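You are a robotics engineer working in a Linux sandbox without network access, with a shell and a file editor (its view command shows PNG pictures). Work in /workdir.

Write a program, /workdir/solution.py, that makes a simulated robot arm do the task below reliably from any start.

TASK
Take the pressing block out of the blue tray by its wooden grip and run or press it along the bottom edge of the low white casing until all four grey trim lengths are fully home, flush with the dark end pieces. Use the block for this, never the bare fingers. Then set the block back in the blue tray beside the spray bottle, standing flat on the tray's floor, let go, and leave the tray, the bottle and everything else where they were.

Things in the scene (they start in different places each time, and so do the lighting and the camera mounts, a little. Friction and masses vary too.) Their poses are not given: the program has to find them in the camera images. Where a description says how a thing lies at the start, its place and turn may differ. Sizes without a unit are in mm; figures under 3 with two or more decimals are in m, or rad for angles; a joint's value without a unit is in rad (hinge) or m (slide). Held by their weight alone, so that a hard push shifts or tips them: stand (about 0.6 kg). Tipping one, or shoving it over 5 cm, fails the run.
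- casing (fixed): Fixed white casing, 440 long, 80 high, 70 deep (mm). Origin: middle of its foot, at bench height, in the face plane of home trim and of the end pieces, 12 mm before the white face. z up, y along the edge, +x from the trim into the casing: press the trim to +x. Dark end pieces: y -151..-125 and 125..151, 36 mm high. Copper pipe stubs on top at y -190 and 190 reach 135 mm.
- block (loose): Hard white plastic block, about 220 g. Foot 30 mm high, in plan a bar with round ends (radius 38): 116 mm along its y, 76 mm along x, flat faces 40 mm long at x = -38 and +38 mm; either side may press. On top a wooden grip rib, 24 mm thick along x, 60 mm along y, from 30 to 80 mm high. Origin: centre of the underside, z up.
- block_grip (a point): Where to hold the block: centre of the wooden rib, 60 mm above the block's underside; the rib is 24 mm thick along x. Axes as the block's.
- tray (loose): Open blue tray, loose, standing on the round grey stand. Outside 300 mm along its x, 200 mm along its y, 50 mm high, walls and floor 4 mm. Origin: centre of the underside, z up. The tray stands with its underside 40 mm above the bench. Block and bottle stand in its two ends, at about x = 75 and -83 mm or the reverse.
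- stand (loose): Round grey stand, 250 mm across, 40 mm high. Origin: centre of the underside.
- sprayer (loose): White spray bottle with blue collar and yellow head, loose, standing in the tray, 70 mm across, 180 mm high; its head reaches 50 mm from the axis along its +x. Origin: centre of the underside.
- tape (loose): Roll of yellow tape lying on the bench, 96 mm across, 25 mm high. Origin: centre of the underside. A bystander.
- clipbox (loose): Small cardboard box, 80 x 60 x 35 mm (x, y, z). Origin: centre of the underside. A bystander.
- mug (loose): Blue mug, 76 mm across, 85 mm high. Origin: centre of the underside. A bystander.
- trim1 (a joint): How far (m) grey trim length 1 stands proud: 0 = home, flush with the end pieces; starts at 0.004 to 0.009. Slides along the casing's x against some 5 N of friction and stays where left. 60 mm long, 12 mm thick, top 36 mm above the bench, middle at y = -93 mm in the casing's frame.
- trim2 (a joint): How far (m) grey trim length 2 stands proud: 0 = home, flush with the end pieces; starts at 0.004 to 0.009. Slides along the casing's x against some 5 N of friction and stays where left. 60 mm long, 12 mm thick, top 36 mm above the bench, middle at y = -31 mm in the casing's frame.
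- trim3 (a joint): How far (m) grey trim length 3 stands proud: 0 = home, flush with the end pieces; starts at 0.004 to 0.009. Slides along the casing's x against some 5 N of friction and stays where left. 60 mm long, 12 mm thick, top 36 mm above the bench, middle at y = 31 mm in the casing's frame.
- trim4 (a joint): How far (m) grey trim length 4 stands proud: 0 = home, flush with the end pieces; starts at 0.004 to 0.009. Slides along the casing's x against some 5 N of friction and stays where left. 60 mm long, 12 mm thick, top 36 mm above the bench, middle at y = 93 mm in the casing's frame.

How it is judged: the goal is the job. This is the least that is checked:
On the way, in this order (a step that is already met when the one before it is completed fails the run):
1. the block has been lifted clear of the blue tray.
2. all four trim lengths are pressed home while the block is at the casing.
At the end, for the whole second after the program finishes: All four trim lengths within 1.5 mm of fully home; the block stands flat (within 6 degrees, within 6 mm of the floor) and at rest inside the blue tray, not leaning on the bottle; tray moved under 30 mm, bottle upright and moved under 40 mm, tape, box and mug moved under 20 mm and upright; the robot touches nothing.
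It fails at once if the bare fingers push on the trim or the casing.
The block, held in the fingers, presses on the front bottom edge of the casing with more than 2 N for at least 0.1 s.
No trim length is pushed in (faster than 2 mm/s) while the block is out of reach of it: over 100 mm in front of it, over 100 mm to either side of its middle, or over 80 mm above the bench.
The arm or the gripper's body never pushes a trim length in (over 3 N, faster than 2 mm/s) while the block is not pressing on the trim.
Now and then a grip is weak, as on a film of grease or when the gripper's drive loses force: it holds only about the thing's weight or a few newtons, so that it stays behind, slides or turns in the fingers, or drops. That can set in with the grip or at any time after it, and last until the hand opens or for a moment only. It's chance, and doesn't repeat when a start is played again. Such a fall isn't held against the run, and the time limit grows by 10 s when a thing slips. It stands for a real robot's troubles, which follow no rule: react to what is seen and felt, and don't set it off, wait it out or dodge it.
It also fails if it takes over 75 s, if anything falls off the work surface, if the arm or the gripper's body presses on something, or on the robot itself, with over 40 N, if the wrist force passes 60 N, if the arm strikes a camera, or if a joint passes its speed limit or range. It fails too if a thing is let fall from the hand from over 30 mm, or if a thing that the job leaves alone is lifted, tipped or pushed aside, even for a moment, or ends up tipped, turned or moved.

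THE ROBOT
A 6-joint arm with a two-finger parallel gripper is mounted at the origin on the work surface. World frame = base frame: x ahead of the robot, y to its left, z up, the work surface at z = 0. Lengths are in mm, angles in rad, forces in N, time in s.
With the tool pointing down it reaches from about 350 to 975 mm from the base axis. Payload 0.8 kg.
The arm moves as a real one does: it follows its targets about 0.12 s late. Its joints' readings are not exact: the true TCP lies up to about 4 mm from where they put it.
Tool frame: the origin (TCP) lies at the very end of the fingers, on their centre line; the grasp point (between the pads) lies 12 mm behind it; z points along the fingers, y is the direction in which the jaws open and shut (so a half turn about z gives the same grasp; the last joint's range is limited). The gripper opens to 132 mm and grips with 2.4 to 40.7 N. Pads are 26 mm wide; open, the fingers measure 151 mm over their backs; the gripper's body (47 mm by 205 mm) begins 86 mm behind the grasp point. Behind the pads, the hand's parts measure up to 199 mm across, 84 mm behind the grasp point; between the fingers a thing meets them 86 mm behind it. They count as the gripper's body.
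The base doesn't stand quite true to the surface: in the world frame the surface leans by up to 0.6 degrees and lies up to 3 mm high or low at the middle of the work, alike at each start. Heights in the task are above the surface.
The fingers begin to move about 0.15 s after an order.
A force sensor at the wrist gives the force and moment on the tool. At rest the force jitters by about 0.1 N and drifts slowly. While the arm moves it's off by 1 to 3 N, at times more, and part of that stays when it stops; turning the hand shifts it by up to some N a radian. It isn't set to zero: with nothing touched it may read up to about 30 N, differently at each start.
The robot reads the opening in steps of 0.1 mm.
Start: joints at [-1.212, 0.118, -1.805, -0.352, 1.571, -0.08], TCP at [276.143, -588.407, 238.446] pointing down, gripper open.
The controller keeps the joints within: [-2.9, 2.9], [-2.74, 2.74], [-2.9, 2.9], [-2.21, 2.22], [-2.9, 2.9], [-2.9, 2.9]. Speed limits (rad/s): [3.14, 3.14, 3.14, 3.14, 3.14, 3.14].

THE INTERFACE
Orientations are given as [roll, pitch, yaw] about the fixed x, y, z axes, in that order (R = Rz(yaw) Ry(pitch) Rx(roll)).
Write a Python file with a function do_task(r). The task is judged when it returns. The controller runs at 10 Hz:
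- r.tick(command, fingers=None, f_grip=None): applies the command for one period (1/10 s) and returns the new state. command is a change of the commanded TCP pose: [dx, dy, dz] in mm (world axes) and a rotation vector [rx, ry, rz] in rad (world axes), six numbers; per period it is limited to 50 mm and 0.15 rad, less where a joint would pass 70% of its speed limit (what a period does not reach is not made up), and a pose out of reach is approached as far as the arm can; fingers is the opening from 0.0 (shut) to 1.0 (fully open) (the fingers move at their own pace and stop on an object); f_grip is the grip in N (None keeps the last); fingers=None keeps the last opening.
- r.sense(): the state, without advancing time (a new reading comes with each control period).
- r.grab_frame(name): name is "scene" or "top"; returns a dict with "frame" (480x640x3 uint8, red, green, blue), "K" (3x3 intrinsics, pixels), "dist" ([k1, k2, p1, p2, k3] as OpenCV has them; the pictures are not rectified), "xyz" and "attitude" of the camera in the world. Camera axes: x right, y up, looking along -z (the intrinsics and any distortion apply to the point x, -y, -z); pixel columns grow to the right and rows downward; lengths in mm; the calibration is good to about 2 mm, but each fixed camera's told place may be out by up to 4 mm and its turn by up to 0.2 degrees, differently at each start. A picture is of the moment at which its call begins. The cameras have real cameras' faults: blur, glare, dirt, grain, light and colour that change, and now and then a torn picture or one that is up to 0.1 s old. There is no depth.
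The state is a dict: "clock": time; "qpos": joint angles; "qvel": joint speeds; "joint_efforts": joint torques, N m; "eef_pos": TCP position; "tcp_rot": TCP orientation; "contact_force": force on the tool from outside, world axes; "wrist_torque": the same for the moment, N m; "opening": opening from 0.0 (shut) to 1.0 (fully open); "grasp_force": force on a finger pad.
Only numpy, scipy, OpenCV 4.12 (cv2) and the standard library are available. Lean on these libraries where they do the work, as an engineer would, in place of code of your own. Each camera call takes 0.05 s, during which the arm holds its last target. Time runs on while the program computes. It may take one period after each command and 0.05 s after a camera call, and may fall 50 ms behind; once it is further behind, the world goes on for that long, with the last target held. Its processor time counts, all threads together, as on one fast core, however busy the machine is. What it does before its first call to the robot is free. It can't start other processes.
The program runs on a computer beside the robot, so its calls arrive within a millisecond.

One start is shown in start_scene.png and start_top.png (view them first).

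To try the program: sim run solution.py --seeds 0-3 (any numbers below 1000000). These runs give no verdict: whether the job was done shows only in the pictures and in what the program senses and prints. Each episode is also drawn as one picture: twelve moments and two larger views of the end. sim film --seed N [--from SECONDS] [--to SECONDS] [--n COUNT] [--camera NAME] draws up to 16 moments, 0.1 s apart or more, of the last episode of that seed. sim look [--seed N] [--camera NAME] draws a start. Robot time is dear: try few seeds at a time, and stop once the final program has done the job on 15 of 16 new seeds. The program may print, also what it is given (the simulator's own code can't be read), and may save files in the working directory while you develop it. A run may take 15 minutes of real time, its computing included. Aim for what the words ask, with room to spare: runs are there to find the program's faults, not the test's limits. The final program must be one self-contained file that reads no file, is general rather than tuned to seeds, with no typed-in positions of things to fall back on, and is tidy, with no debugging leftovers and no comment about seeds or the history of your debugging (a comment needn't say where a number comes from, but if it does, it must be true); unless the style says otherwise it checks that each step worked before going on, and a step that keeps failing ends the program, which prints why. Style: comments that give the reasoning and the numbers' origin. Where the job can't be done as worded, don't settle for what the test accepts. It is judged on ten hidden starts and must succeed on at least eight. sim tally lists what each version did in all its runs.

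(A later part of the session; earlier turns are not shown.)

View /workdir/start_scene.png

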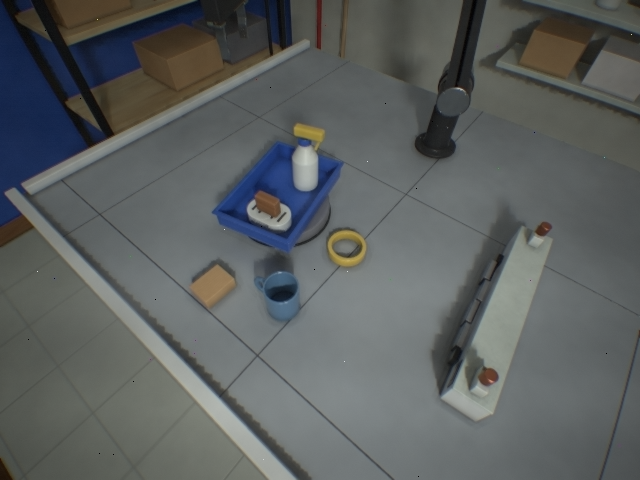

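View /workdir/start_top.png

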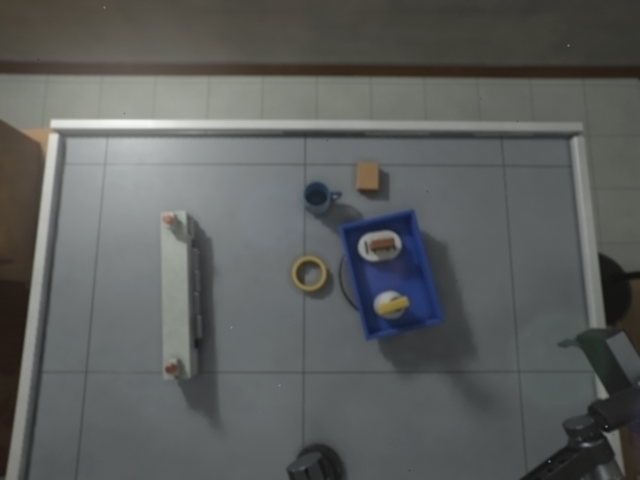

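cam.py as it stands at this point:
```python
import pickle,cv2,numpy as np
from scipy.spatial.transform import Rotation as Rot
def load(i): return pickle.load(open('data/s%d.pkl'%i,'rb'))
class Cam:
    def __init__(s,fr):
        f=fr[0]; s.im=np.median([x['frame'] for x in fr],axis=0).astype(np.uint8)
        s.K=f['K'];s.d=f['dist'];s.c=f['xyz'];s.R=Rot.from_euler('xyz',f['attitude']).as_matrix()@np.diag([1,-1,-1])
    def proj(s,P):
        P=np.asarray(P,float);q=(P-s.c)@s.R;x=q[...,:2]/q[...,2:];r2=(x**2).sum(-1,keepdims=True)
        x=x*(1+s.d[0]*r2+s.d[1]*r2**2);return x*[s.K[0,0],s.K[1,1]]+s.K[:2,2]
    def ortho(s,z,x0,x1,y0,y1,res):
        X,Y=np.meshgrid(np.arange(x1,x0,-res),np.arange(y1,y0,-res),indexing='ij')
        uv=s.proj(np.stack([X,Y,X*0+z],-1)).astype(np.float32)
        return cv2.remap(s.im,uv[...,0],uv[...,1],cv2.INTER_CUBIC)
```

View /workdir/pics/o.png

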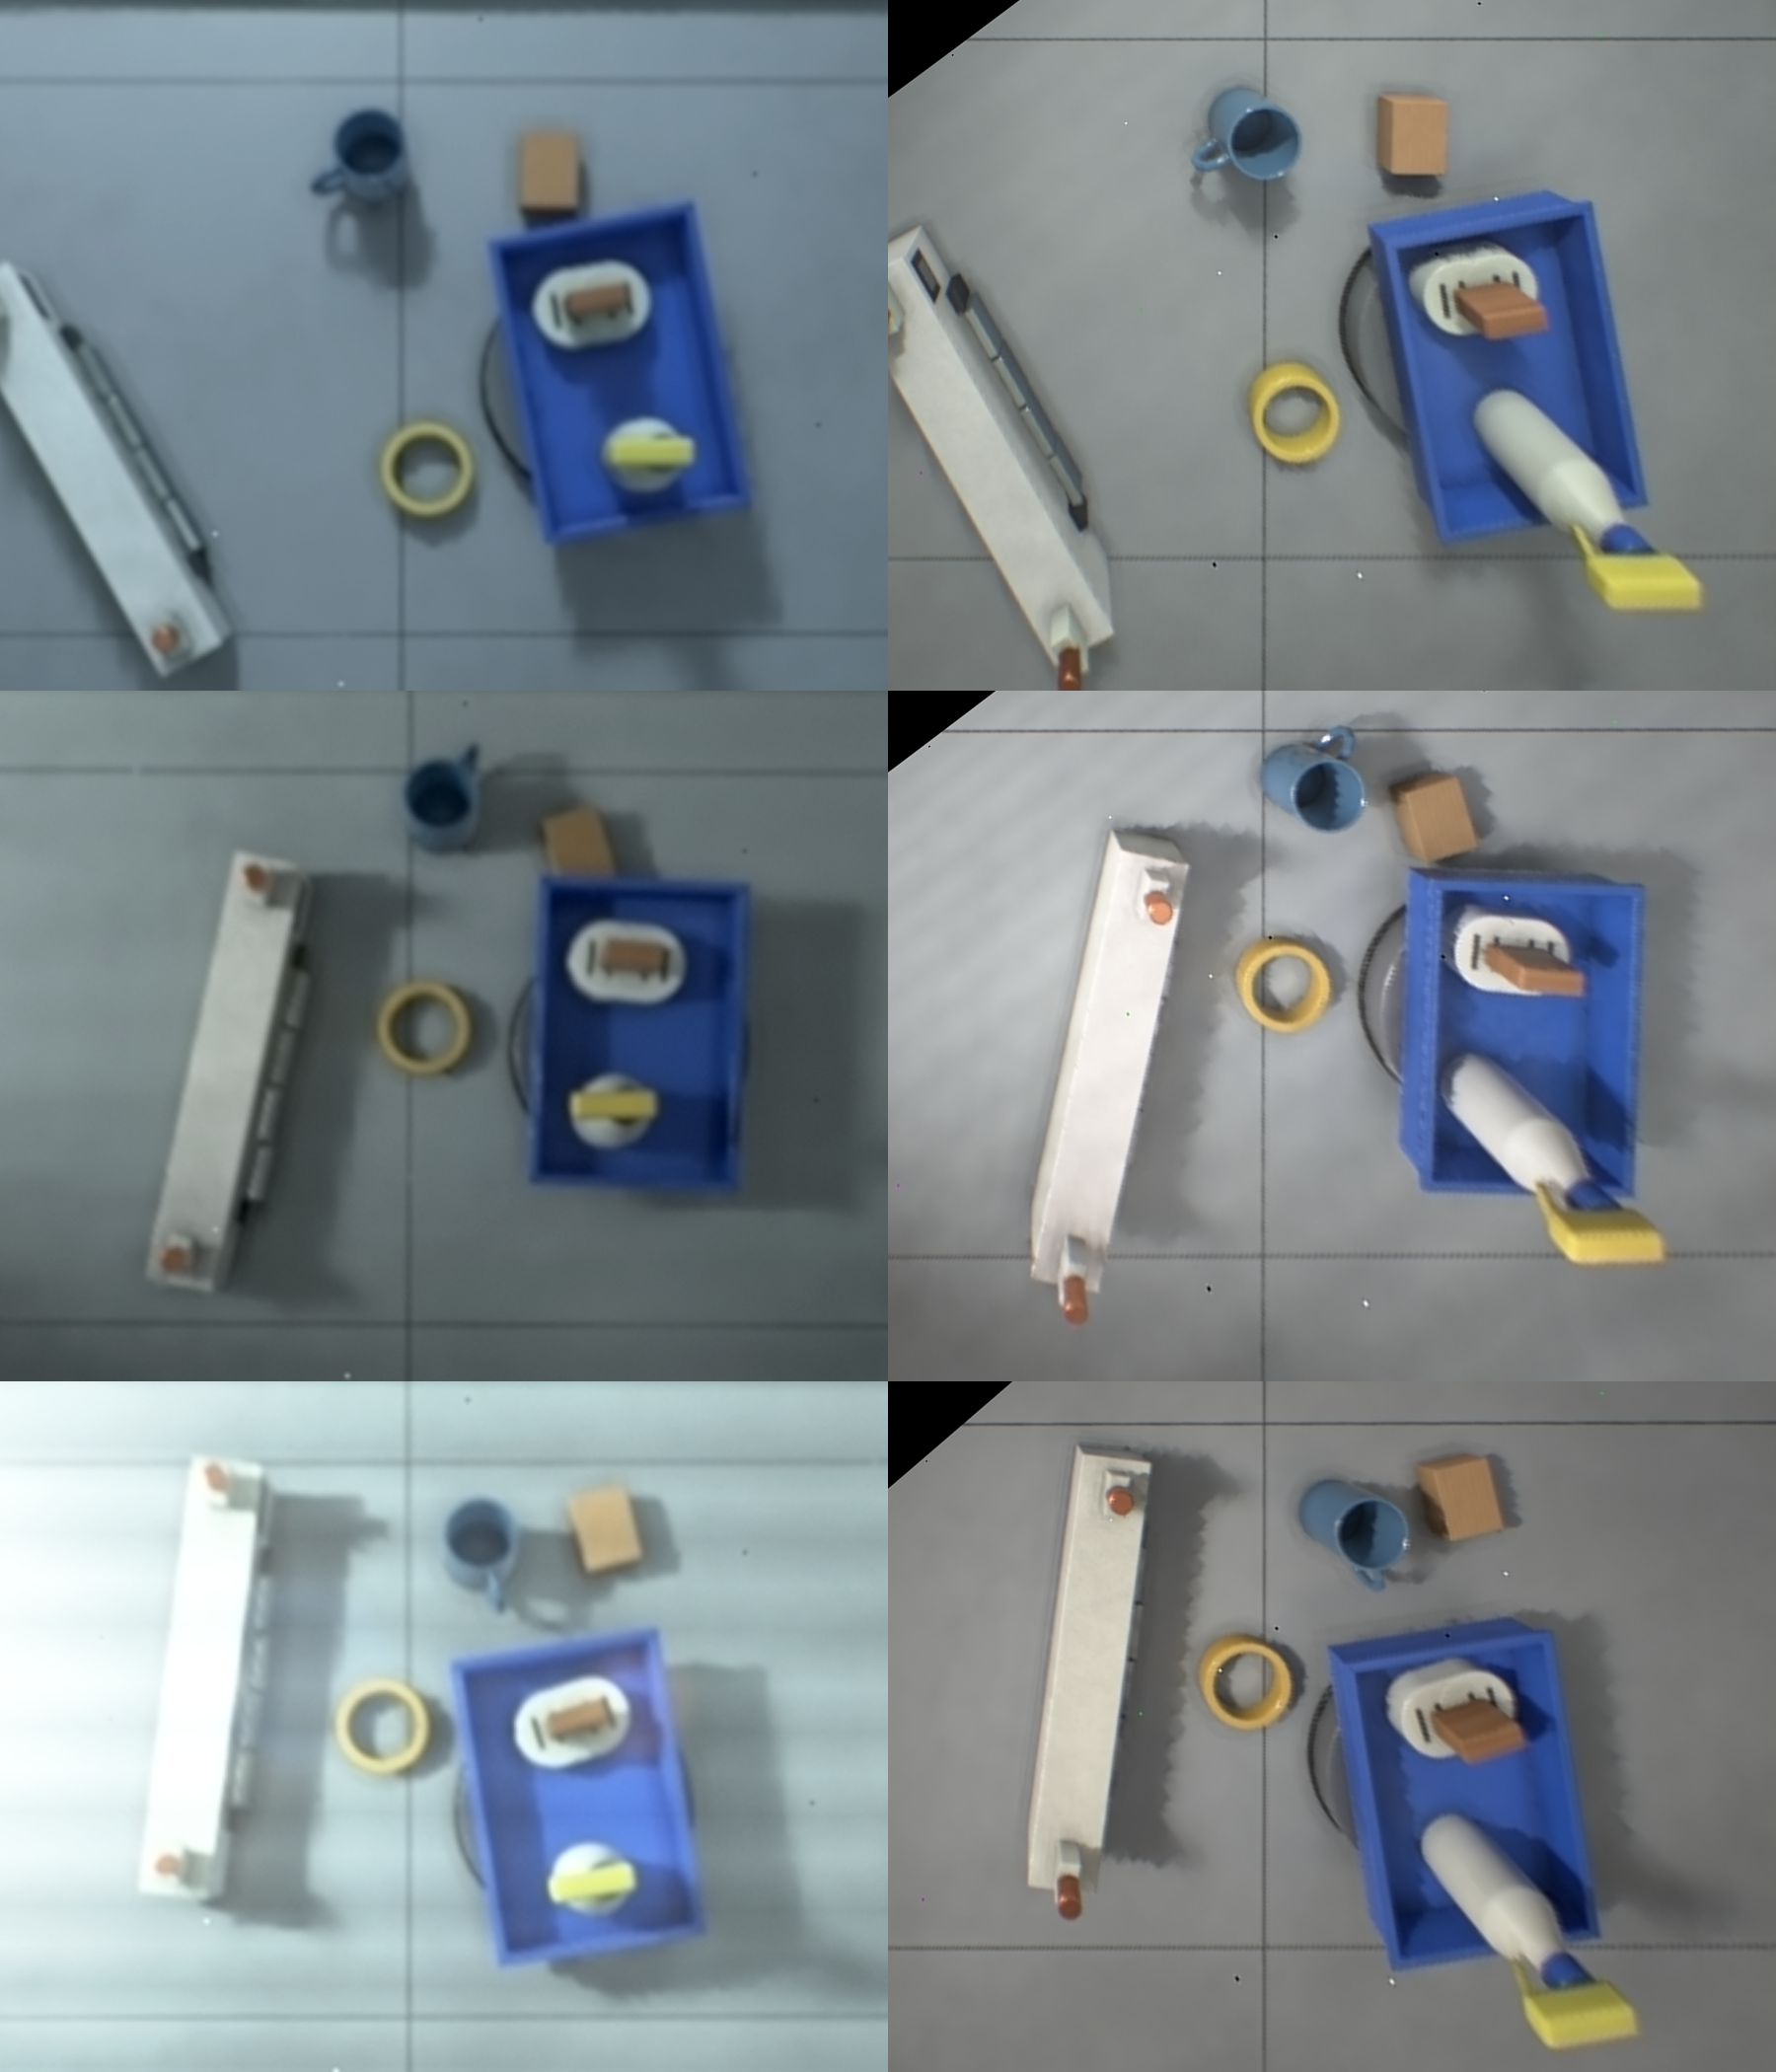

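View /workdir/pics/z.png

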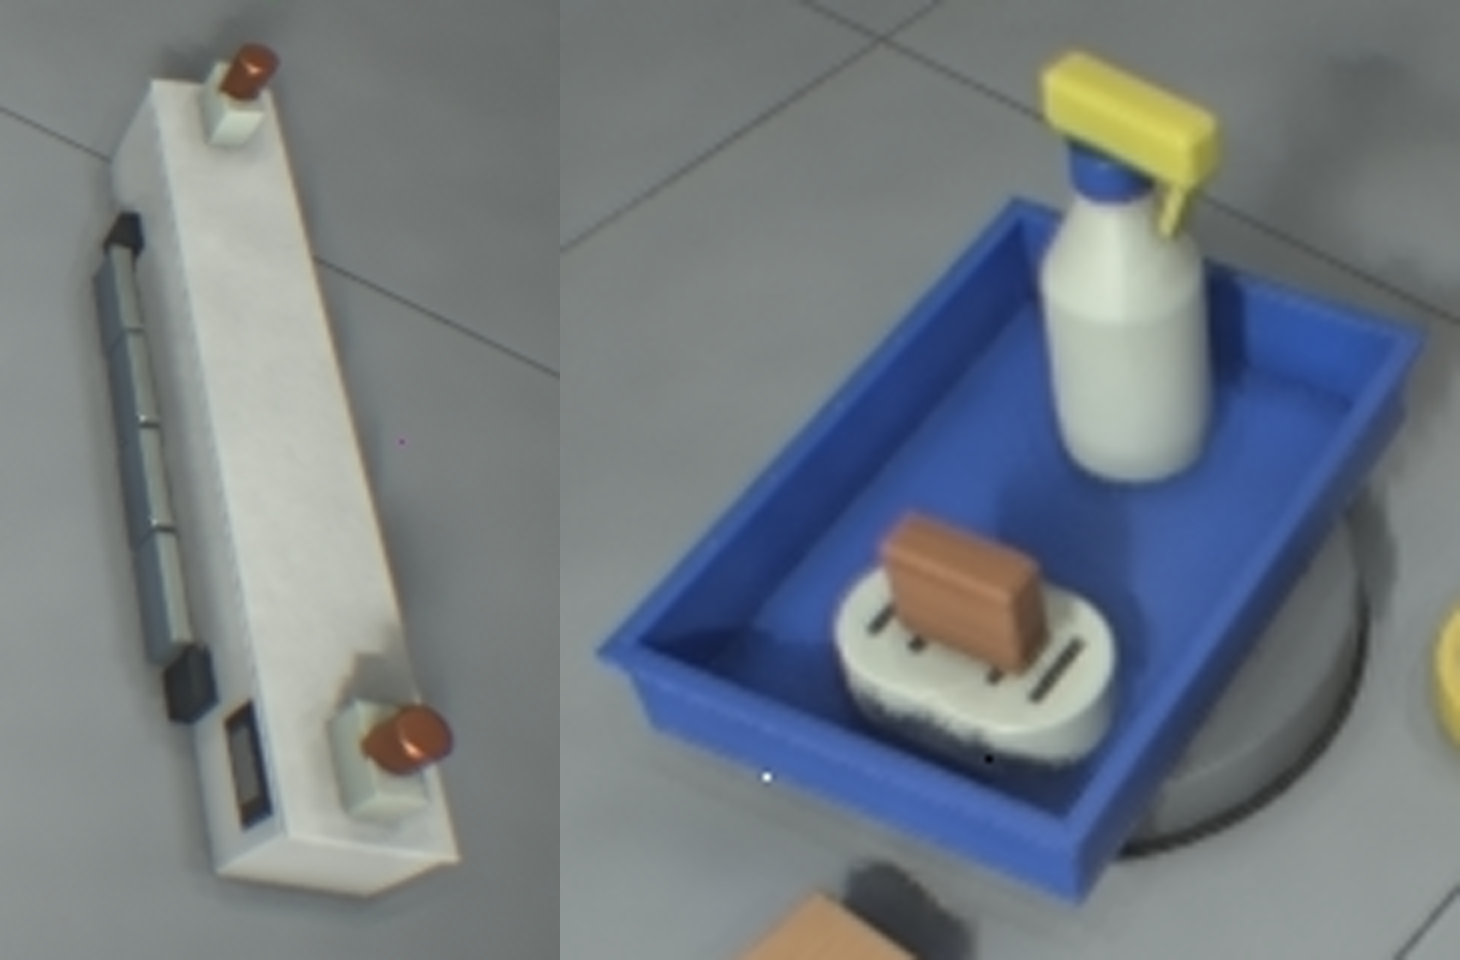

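```bash
cd /workdir; python3 - <<'E'
from cam import *
# white-balanced colour features
rows=[]
for i in (0,5,6,7,9,11):
    d=load(i);row=[]
    for n in('top','scene'):
        c=Cam(d[n]);o=c.ortho(0,300,900,-400,400,10).reshape(-1,3).astype(float);o=o[o.min(1)>0]
        g=np.median(o,0);im=c.ortho(100,200,950,-450,500,2.5).astype(np.float32)/g
        L=np.log(im+.08)
        a=L[...,0]-L[...,2];b=L[...,0]-L[...,1]
        row+= [np.clip(im*110,0,255)[...,::-1],cv2.applyColorMap(np.clip(128+a*128,0,255).astype(np.uint8),cv2.COLORMAP_JET),cv2.applyColorMap(np.clip(128+b*200,0,255).astype(np.uint8),cv2.COLORMAP_JET)]
        print(i,n,g,[x['frame'].mean().round(1) for x in d[n]])
    rows.append(np.hstack(row))
cv2.imwrite('pics/o.png',np.vstack(rows).astype(np.uint8))
E
```

View /workdir/pics/o.png

```text
0 top [ 99. 114. 125.] [np.float64(115.7), np.float64(115.7), np.float64(115.7), np.float64(115.7), np.float64(115.7)]
0 scene [148. 152. 152.] [np.float64(128.8), np.float64(134.5), np.float64(132.6), np.float64(133.1), np.float64(134.8)]
5 top [119. 142. 166.] [np.float64(126.3), np.float64(126.3), np.float64(126.3), np.float64(126.3), np.float64(126.3)]
5 scene [143. 144. 141.] [np.float64(113.8), np.float64(112.2), np.float64(113.9), np.float64(113.7), np.float64(112.7)]
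6 top [112. 112. 123.] [np.float64(100.8), np.float64(101.2), np.float64(101.0), np.float64(100.9), np.float64(100.8)]
6 scene [151. 148. 148.] [np.float64(125.5), np.float64(125.5), np.float64(125.5), np.float64(125.1), np.float64(125.8)]
7 top [ 98. 107. 113.] [np.float64(106.2), np.float64(106.3), np.float64(106.3), np.float64(106.3), np.float64(106.3)]
7 scene [ 98.  98. 104.] [np.float64(87.1), np.float64(89.2), np.float64(89.6), np.float64(89.5), np.float64(89.2)]
9 top [171. 186. 194.] [np.float64(166.0), np.float64(166.0), np.float64(166.0), np.float64(165.9), np.float64(166.1)]
9 scene [164. 162. 156.] [np.float64(128.2), np.float64(129.8), np.float64(129.8), np.float64(129.8), np.float64(129.4)]
11 top [166. 187. 193.] [np.float64(170.5), np.float64(172.1), np.float64(171.3), np.float64(169.1), np.float64(168.1)]
11 scene [123. 123. 126.] [np.float64(104.0), np.float64(104.0), np.float64(105.5), np.float64(102.1), np.float64(104.0)]
```

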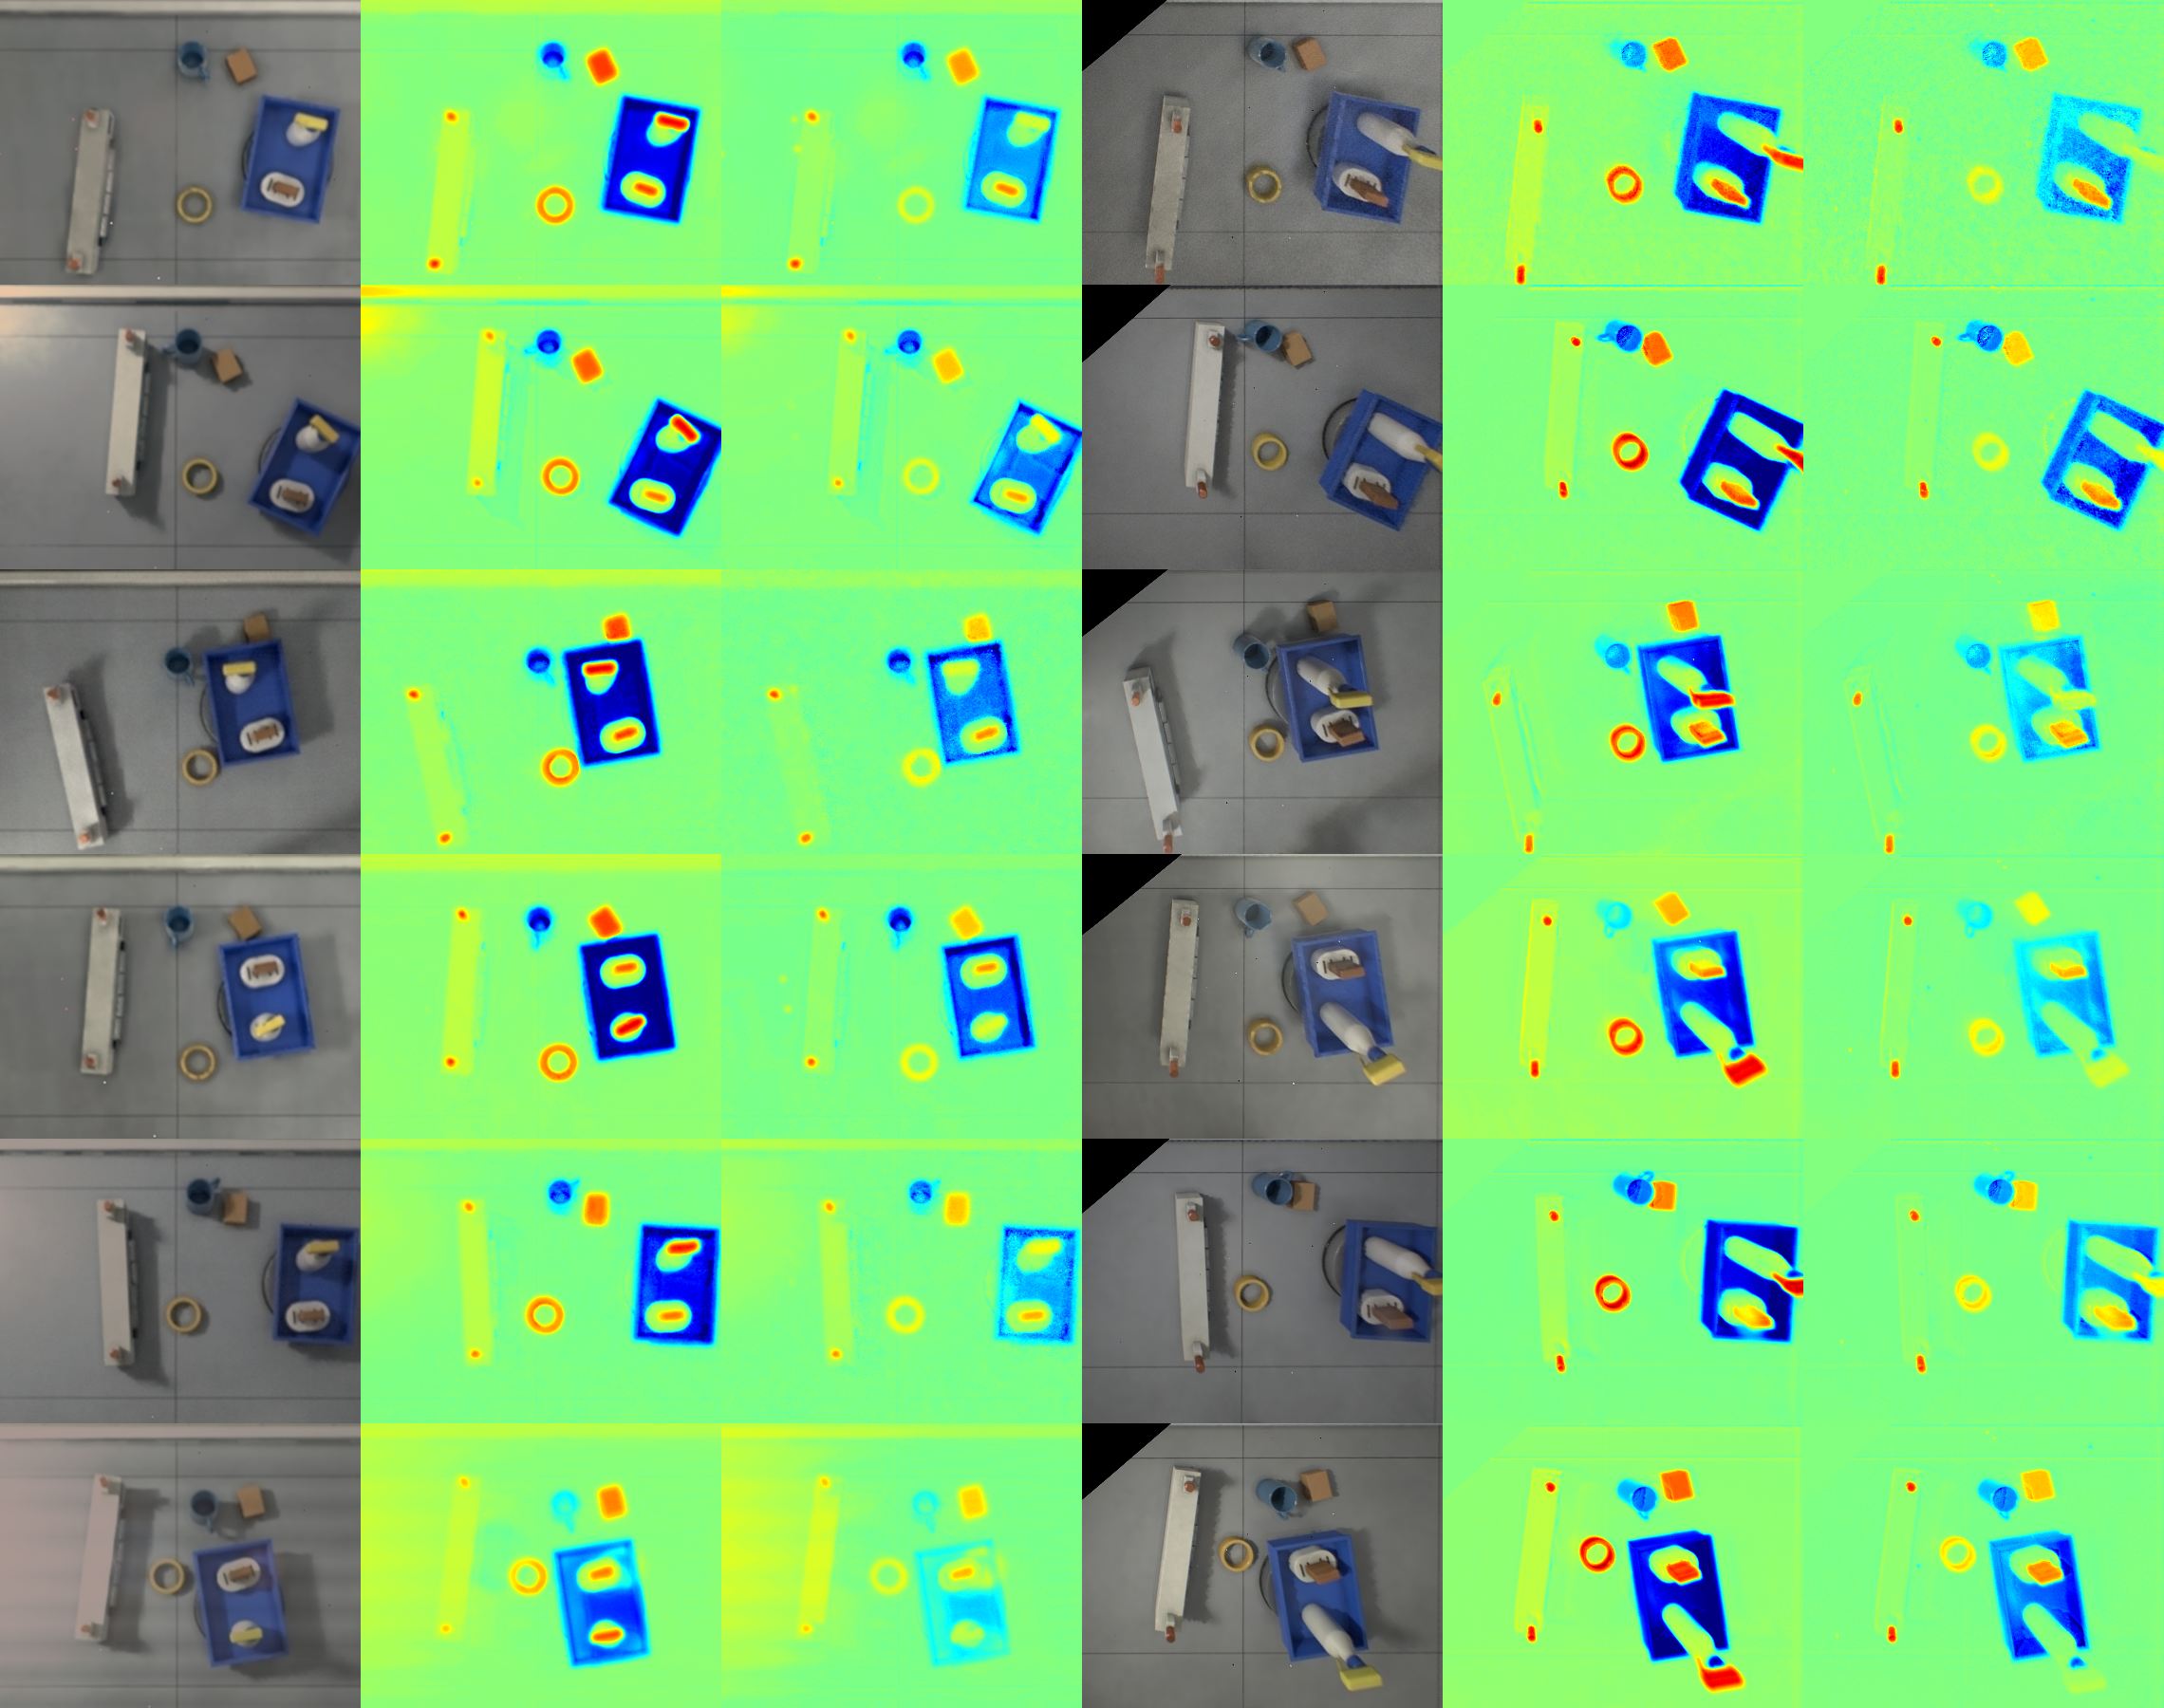

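```bash
cd /workdir; cat > vis.py <<'E'
import cv2
import numpy as np
from scipy.optimize import least_squares
from scipy.spatial.transform import Rotation

cv2.setNumThreads(1)
TRAY_FLOOR = 44.0
CELL = 4.0
GRID_X = np.arange(120.0, 1000.0, CELL)
GRID_Y = np.arange(-620.0, 620.0, CELL)


class Failure(Exception):
    """A step that cannot be completed; the message says why."""


def rot_z(angle):
    return Rotation.from_euler("z", angle).as_matrix()


class Pose:
    """A thing's frame in the world."""

    def __init__(self, p, R):
        self.p, self.R = np.array(p, float), R

    @property
    def yaw(self):
        return np.arctan2(self.R[1, 0], self.R[0, 0])

    def world(self, local):
        return np.asarray(local, float) @ self.R.T + self.p

    def local(self, world):
        return (np.asarray(world, float) - self.p) @ self.R


def sample(image, uv):
    uv = uv.astype(np.float32)
    return cv2.remap(image, uv[..., 0], uv[..., 1], cv2.INTER_LINEAR, borderMode=cv2.BORDER_REPLICATE)


class View:
    def __init__(self, shots):
        shot = shots[0]
        self.K, self.dist, self.centre = shot["K"], shot["dist"], np.array(shot["xyz"])
        self.R = Rotation.from_euler("xyz", shot["attitude"]).as_matrix() @ np.diag([1, -1, -1])
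        a, b, c = (s["frame"] for s in shots)
        image = np.maximum(np.minimum(a, b), np.minimum(np.maximum(a, b), c))
        image = cv2.GaussianBlur(image.astype(np.float32), (0, 0), 0.7)
        bench = self.plane(image, 0.0, GRID_X[30:-30:4], GRID_Y[50:-50:4])
        grey = np.median(bench.reshape(-1, 3), axis=0)
        red, green, blue = cv2.split(cv2.log(image / grey.astype(np.float32) + 0.08))
        self.maps = {
            "light": (red + green) / 2,
            "red": np.clip(2 * (red - green), 0, 1),
            "warm": np.clip(red - blue, 0, 1),
            "yellow": np.clip(2 * green - red - blue, 0, 1),
            "blue": np.clip(blue - (red + green) / 2, 0, 0.6),
            "teal": np.clip(4 * (green - red) - 2 * np.maximum(blue - green, 0), 0, 1),
        }

    def project(self, points):
        q = (points - self.centre) @ self.R
        x = q[..., :2] / q[..., 2:]
        r2 = np.minimum(np.sum(x * x, axis=-1, keepdims=True), 2.0)
        k1, k2, _, _, k3 = self.dist
        return x * (1 + r2 * (k1 + r2 * (k2 + r2 * k3))) * np.diag(self.K)[:2] + self.K[:2, 2]

    def plane(self, image, z, xs, ys):
        x, y = np.meshgrid(xs, ys)
        return sample(image, self.project(np.dstack([x, y, np.full_like(x, z)])))


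class Face:
    """A level face: a rectangle with rounded corners."""

    def __init__(self, colour, z, size, radius=0.0, at=(0.0, 0.0), wall=None, sign=1, weight=1.0):
        self.colour, self.z, self.radius, self.wall = colour, z, radius, wall
        self.half, self.at, self.sign, self.weight = np.array(size) / 2, np.array(at), sign, weight

    def distance(self, xy):
        d = np.abs(xy - self.at) - (self.half - self.radius)
        return np.linalg.norm(np.maximum(d, 0), axis=-1) + np.minimum(d.max(axis=-1), 0) - self.radius

    def template(self, yaw):
        reach = np.abs(rot_z(yaw)[:2, :2]) @ (self.half + np.abs(self.at))
        nx, ny = np.ceil((reach + 14) / CELL).astype(int)
        xy = np.dstack(np.meshgrid(np.arange(-nx, nx + 1), np.arange(-ny, ny + 1))) * CELL
        d = self.distance(xy @ rot_z(yaw)[:2, :2])
        inside = (d <= 0) & (d > -(self.wall or 16))
        outside = (d > 0) & (d < 14)
        if self.wall:
            outside |= d < -self.wall - CELL
        return (self.sign * (inside / inside.sum() - outside / outside.sum())).astype(np.float32)

    def outline(self):
        points, normals = [], []
        core = self.half - self.radius
        for k, (sx, sy) in enumerate([(1, 1), (-1, 1), (-1, -1), (1, -1)]):
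            n = np.array([np.cos(k * np.pi / 2), np.sin(k * np.pi / 2)]).round()
            length = core[1 - k % 2] - (0 if self.radius else 5)
            if length > 0:
                for t in np.linspace(-length, length, int(np.clip(length / 3, 3, 30))):
                    points.append(n * self.half + t * np.abs(n[::-1]))
                    normals.append(n)
            if self.radius:
                for a in (k + np.arange(0.5, 8) / 8) * np.pi / 2:
                    normals.append(np.array([np.cos(a), np.sin(a)]))
                    points.append(core * (sx, sy) + self.radius * normals[-1])
        n = len(points)
        return np.c_[np.array(points) + self.at, np.full(n, self.z)], np.c_[normals, np.zeros(n)]


def search(views, faces, z, yaws, allowed=None):
    xs, ys = GRID_X, GRID_Y
    if allowed is not None:
        rows, cols = np.nonzero(allowed)
        window = np.s_[max(rows.min() - 20, 0):rows.max() + 20, max(cols.min() - 20, 0):cols.max() + 20]
        xs, ys, allowed = xs[window[1]], ys[window[0]], allowed[window]
    planes = [np.mean([v.plane(v.maps[f.colour], z + f.z, xs, ys) for v in views], axis=0) for f in faces]
    best = (-np.inf, None)
    for yaw in yaws:
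        score = np.prod([np.maximum(cv2.filter2D(p, -1, f.template(yaw)), 0) for f, p in zip(faces, planes)], axis=0)
        _, top, _, (i, j) = cv2.minMaxLoc(score, None if allowed is None else allowed.astype(np.uint8))
        if top > best[0]:
            best = (top, Pose([xs[i], ys[j], z], rot_z(yaw)))
    return best[0] ** (1 / len(faces)), best[1]


def refine(views, faces, start, z_slack=3.0, tilt_slack=1e-3):
    slack = np.array([50, 50, z_slack, tilt_slack, tilt_slack, 1.0])
    outlines = [f.outline() for f in faces]

    def moved(q):
        return Pose(start.p + q[:3], Rotation.from_rotvec(q[3:]).as_matrix() @ start.R)

    q = np.zeros(6)
    for reach in (4.0, 2.5, 2.0):
        pose, steps, edges = moved(q), np.arange(-reach - 0.5, reach + 0.6, 0.25), []
        for view in views:
            found = []
            for face, (points, normals) in zip(faces, outlines):
                uv = view.project(pose.world(points))
                along = view.project(pose.world(points + np.cross([0, 0, 1], normals))) - uv
                out = along[:, ::-1] * (-1, 1) / np.linalg.norm(along, axis=1, keepdims=True)
                out *= np.sign(np.sum(out * (view.project(pose.world(points + normals)) - uv), axis=1))[:, None]
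                profile = face.sign * sample(view.maps[face.colour], uv[:, None] + steps[:, None] * out[:, None])
                fall = profile[:, :-4] - profile[:, 4:]
                k, strength = fall.argmax(axis=1), fall.max(axis=1)
                weight = np.clip(strength / 0.06, 0, 1) * (k > 0) * (k < fall.shape[1] - 1) * face.weight
                found.append((points, uv + steps[2 + k, None] * out, out, weight))
            edges.append([np.concatenate(column) for column in zip(*found)])

        def misses(q):
            return [np.sum((v.project(moved(q).world(p)) - uv) * out, axis=1) for v, (p, uv, out, _) in zip(views, edges)]

        def residuals(q):
            return np.concatenate([m * e[3] / np.sqrt(len(m) / 8) / (1 + m ** 2) ** 0.25 for m, e in zip(misses(q), edges)] + [0.5 * q / slack])

        q = least_squares(residuals, q, x_scale=[1, 1, 1, 0.02, 0.02, 0.02], max_nfev=8).x
    support = [np.mean((np.abs(m) < 1.2) & (e[3] > 0.3)) for m, e in zip(misses(q), edges)]
    return np.round(support,2), moved(q)


CASING_TOP = Face("light", 80, (70, 440), at=(47, 0))
STUBS = [Face("red", 130, (22, 22), 11, at=(52, y)) for y in (-190, 190)]
END_PIECES = [Face("light", 30, (14, 26), at=(4, y), sign=-1) for y in (-138, 138)]
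TRAY_RIM = Face("blue", 50, (304, 204))
FOOT = Face("light", 30, (76, 116), 38)
RIB = Face("red", 80, (24, 60))
HEAD = Face("yellow", 176, (76, 24))
TAPE = Face("warm", 25, (96, 96), 48, wall=12)
MUG = Face("teal", 80, (76, 76), 38)
BOX = Face("warm", 35, (80, 60))
E
cat > t1.py <<'E'
from vis import *
from cam import load,Cam
import time,sys
def turns(step,span=180): return np.radians(np.arange(0,span,step))
G=np.dstack(np.meshgrid(GRID_X,GRID_Y));G=np.dstack([G,G[...,0]*0])
def near(face,pose,m): return face.distance(pose.local(G)[...,:2])<m
rows=[]
for i in range(12):
    d=load(i);t=time.time();V=[View(d[n][:3]) for n in('top','scene')];T=[time.time()-t]
    o={}
    s,p=search(V,[TRAY_RIM],40,turns(4));o['tray']=(s,*refine(V,[TRAY_RIM],p),[TRAY_RIM]);tray=o['tray'][2];T.append(time.time()-t)
    mid=[Face(f.colour,f.z,f.half*2,f.radius,at=f.at-(47,0)) for f in [CASING_TOP]+STUBS]
    s,p=search(V,mid,0,turns(2,360));T.append(time.time()-t)
    if p.local(tray.p)[0]>0:p.R=p.R@rot_z(np.pi)
    p.p=p.world([-47,0,0]);o['cas']=(s,*refine(V,[CASING_TOP],p),[CASING_TOP]+STUBS+END_PIECES);cas=o['cas'][2]
    s,p=search(V,[FOOT,RIB],44,turns(6),near(TRAY_RIM,tray,-20));o['blk']=(s,*refine(V,[FOOT,Face('red',80,(24,60),weight=.5)],p),[FOOT,RIB]);T.append(time.time()-t)
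    s,p=search(V,[HEAD],44,turns(6),near(TRAY_RIM,tray,-10));o['head']=(s,0,p,[HEAD])
    free=~near(TRAY_RIM,tray,0)
    s,p=search(V,[TAPE],0,[0],free);o['tape']=(s,*refine(V,[TAPE],p),[TAPE])
    s,p=search(V,[MUG],0,[0],free);o['mug']=(s,0,p,[MUG])
    s,p=search(V,[BOX],0,turns(10),free&~near(TAPE,o['tape'][2],20));o['box']=(s,0,p,[BOX]);T.append(time.time()-t)
    print(i,np.round(T,2),' '.join(f"{k} {v[0]:.2f} {v[1]} z{v[2].p[2]:.0f}|" for k,v in o.items()))
    b=o['blk'][2]
    print('    tape',cas.local(o['tape'][2].p).round(),'mug',cas.local(o['mug'][2].p).round(),'blk',tray.local(b.p).round(),np.degrees(b.yaw-tray.yaw).round(),'head',b.local(o['head'][2].p).round(),np.degrees(o['head'][2].yaw-b.yaw).round(),'cas',cas.p.round(),np.degrees(cas.yaw).round(1),[np.degrees(refine([v],[CASING_TOP],cas)[1].yaw).round(1) for v in V])
    row=[]
    for v,n,(x0,y0) in zip(V,('top','scene'),((130,130),(150,90))):
        im=cv2.resize(d[n][0]['frame'],None,fx=2,fy=2,interpolation=cv2.INTER_CUBIC)
        for k,(s,_,p,F) in o.items():
            for f in F:
                for u in v.project(p.world(f.outline()[0])): 
                    x,y=np.round(u*2+.5).astype(int);im[y:y+1,x:x+1]=(255,0,0) if f.colour!='red' else (0,255,0)
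        row.append(im[y0*2:y0*2+600,x0*2:x0*2+780])
    rows.append(np.hstack(row))
for k in range(4):cv2.imwrite(f'pics/f{k}.png',np.vstack(rows[3*k:3*k+3])[...,::-1])
E
OMP_NUM_THREADS=1 python3 t1.py
```

View /workdir/pics/f0.png

```text
0 [0.07 0.39 3.37 3.56 3.79] tray 0.27 [0.87 0.66] z46| cas 0.33 [0.75 0.71] z3| blk 0.46 [0.71 0.71] z51| head 0.34 0 z44| tape 0.30 [0.41 0.34] z3| mug 0.38 0 z0| box 0.32 0 z0|
    tape [-239.    1.    0.] mug [-195. -392.   -3.] blk [81. -6.  5.] -8.0 head [-158.   -9.   -7.] -84.0 cas [440. 230.   3.] 83.5 [np.float64(83.5), np.float64(83.8)]
1 [0.04 0.35 3.43 3.61 3.83] tray 0.26 [0.82 0.24] z46| cas 0.33 [0.39 0.39] z-2| blk 0.43 [0.38 0.41] z45| head 0.25 0 z44| tape 0.27 [0.53 0.59] z-0| mug 0.39 0 z0| box 0.30 0 z0|
    tape [-260.  159.    2.] mug [-361. -155.    2.] blk [82.  9. -1.] -5.0 head [-156.  -16.   -1.] 90.0 cas [452. 321.  -2.] 117.5 [np.float64(119.1), np.float64(119.3)]
2 [0.03 0.48 3.55 3.71 3.9 ] tray 0.26 [0.57 0.41] z40| cas 0.40 [0.7  0.89] z-2| blk 0.51 [0.53 0.68] z45| head 0.33 0 z44| tape 0.32 [0.5  0.59] z1| mug 0.49 0 z0| box 0.30 0 z0|
    tape [-234.   32.    3.] mug [-264. -279.    2.] blk [ 82. -18.   5.] -173.0 head [158. -10.  -1.] 67.0 cas [490. 249.  -2.] 88.1 [np.float64(88.2), np.float64(88.0)]
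3 [0.03 0.36 3.26 3.42 3.62] tray 0.27 [0.87 0.57] z36| cas 0.37 [0.71 0.95] z-1| blk 0.45 [0.39 0.65] z45| head 0.25 0 z44| tape 0.31 [0.53 0.66] z1| mug 0.44 0 z0| box 0.28 0 z0|
    tape [-189.   56.    2.] mug [-199. -182.    1.] blk [76. 14.  9.] 18.0 head [-146.   65.   -1.] 54.0 cas [557. 180.  -1.] 98.9 [np.float64(98.9), np.float64(98.9)]
4 [0.03 0.35 3.43 3.61 3.83] tray 0.27 [0.82 0.47] z39| cas 0.35 [0.85 0.72] z-1| blk 0.49 [0.39 0.79] z44| head 0.27 0 z44| tape 0.31 [0.38 0.56] z2| mug 0.43 0 z0| box 0.28 0 z0|
    tape [-136.  -95.    4.] mug [-109. -321.    1.] blk [-78. -17.   5.] -5.0 head [157. -15.  -0.] -89.0 cas [505. 178.  -1.] 77.9 [np.float64(77.7), np.float64(77.8)]
5 [0.02 0.33 3.47 3.64 3.86] tray 0.27 [0.73 0.48] z37| cas 0.37 [0.79 0.91] z1| blk 0.42 [0.39 0.67] z43| head 0.30 0 z44| tape 0.30 [0.53 0.59] z2| mug 0.48 0 z0| box 0.32 0 z0|
    tape [-167.  152.    1.] mug [-106. -200.   -1.] blk [81. -3.  6.] 8.0 head [-166.  -17.    1.] -121.0 cas [617. 126.   1.] 85.3 [np.float64(85.3), np.float64(85.3)]
6 [0.03 0.35 3.47 3.65 3.88] tray 0.29 [0.79 0.53] z41| cas 0.35 [0.72 0.94] z-2| blk 0.47 [0.52 0.65] z43| head 0.32 0 z44| tape 0.27 [0.41 0.53] z-1| mug 0.36 0 z0| box 0.29 0 z0|
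    tape [-285.   75.    1.] mug [-290. -212.    2.] blk [-88. -16.   1.] 8.0 head [165.  29.   1.] 78.0 cas [447. 270.  -2.] 102.4 [np.float64(102.4), np.float64(102.3)]
7 [0.03 0.33 3.42 3.6  3.81] tray 0.28 [0.66 0.54] z39| cas 0.36 [0.59 0.59] z-2| blk 0.44 [0.44 0.7 ] z45| head 0.29 0 z44| tape 0.27 [0.47 0.69] z1| mug 0.34 0 z0| box 0.28 0 z0|
    tape [-228.  168.    4.] mug [-150. -206.    2.] blk [73.  3.  6.] 3.0 head [-156.   42.   -1.] 108.0 cas [590. 198.  -2.] 85.4 [np.float64(85.6), np.float64(85.4)]
8 [0.04 0.34 3.37 3.54 3.75] tray 0.27 [0.71 0.41] z39| cas 0.36 [0.72 0.95] z-1| blk 0.47 [0.47 0.76] z44| head 0.28 0 z44| tape 0.23 [0.47 0.62] z0| mug 0.51 0 z0| box 0.32 0 z0|
    tape [-222.  158.    1.] mug [-157. -230.    1.] blk [75. -9.  5.] 0.0 head [-162.   31.   -0.] 92.0 cas [549. 188.  -1.] 96.9 [np.float64(96.9), np.float64(96.9)]
9 [0.02 0.33 3.36 3.52 3.71] tray 0.26 [0.78 0.51] z40| cas 0.33 [0.59 0.56] z1| blk 0.43 [0.64 0.68] z45| head 0.27 0 z44| tape 0.32 [0.53 0.62] z7| mug 0.31 0 z0| box 0.32 0 z0|
    tape [-132.   85.    6.] mug [-193. -231.   -1.] blk [ 85. -20.   5.] -172.0 head [154.  -8.  -1.] 91.0 cas [572. 158.   1.] 92.6 [np.float64(92.7), np.float64(92.9)]
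10 [0.02 0.3  3.06 3.23 3.42] tray 0.27 [0.7  0.47] z38| cas 0.36 [0.76 0.56] z-4| blk 0.45 [0.41 0.71] z44| head 0.32 0 z44| tape 0.29 [0.44 0.56] z1| mug 0.22 0 z0| box 0.26 0 z0|
    tape [-152.  -32.    5.] mug [-121. -254.    4.] blk [80. 17.  6.] 16.0 head [-157.   59.    0.] 92.0 cas [541. 167.  -4.] 86.8 [np.float64(86.8), np.float64(86.6)]
11 [0.02 0.3  3.12 3.27 3.47] tray 0.21 [0.63 0.41] z39| cas 0.32 [0.62 0.6 ] z-1| blk 0.34 [0.48 0.62] z42| head 0.28 0 z44| tape 0.28 [0.38 0.59] z1| mug 0.25 0 z0| box 0.25 0 z0|
    tape [-138.   19.    2.] mug [-218. -179.    1.] blk [77. -4.  3.] 9.0 head [-155.   50.    2.] 84.0 cas [598. 199.  -1.] 82.8 [np.float64(82.9), np.float64(82.7)]
```

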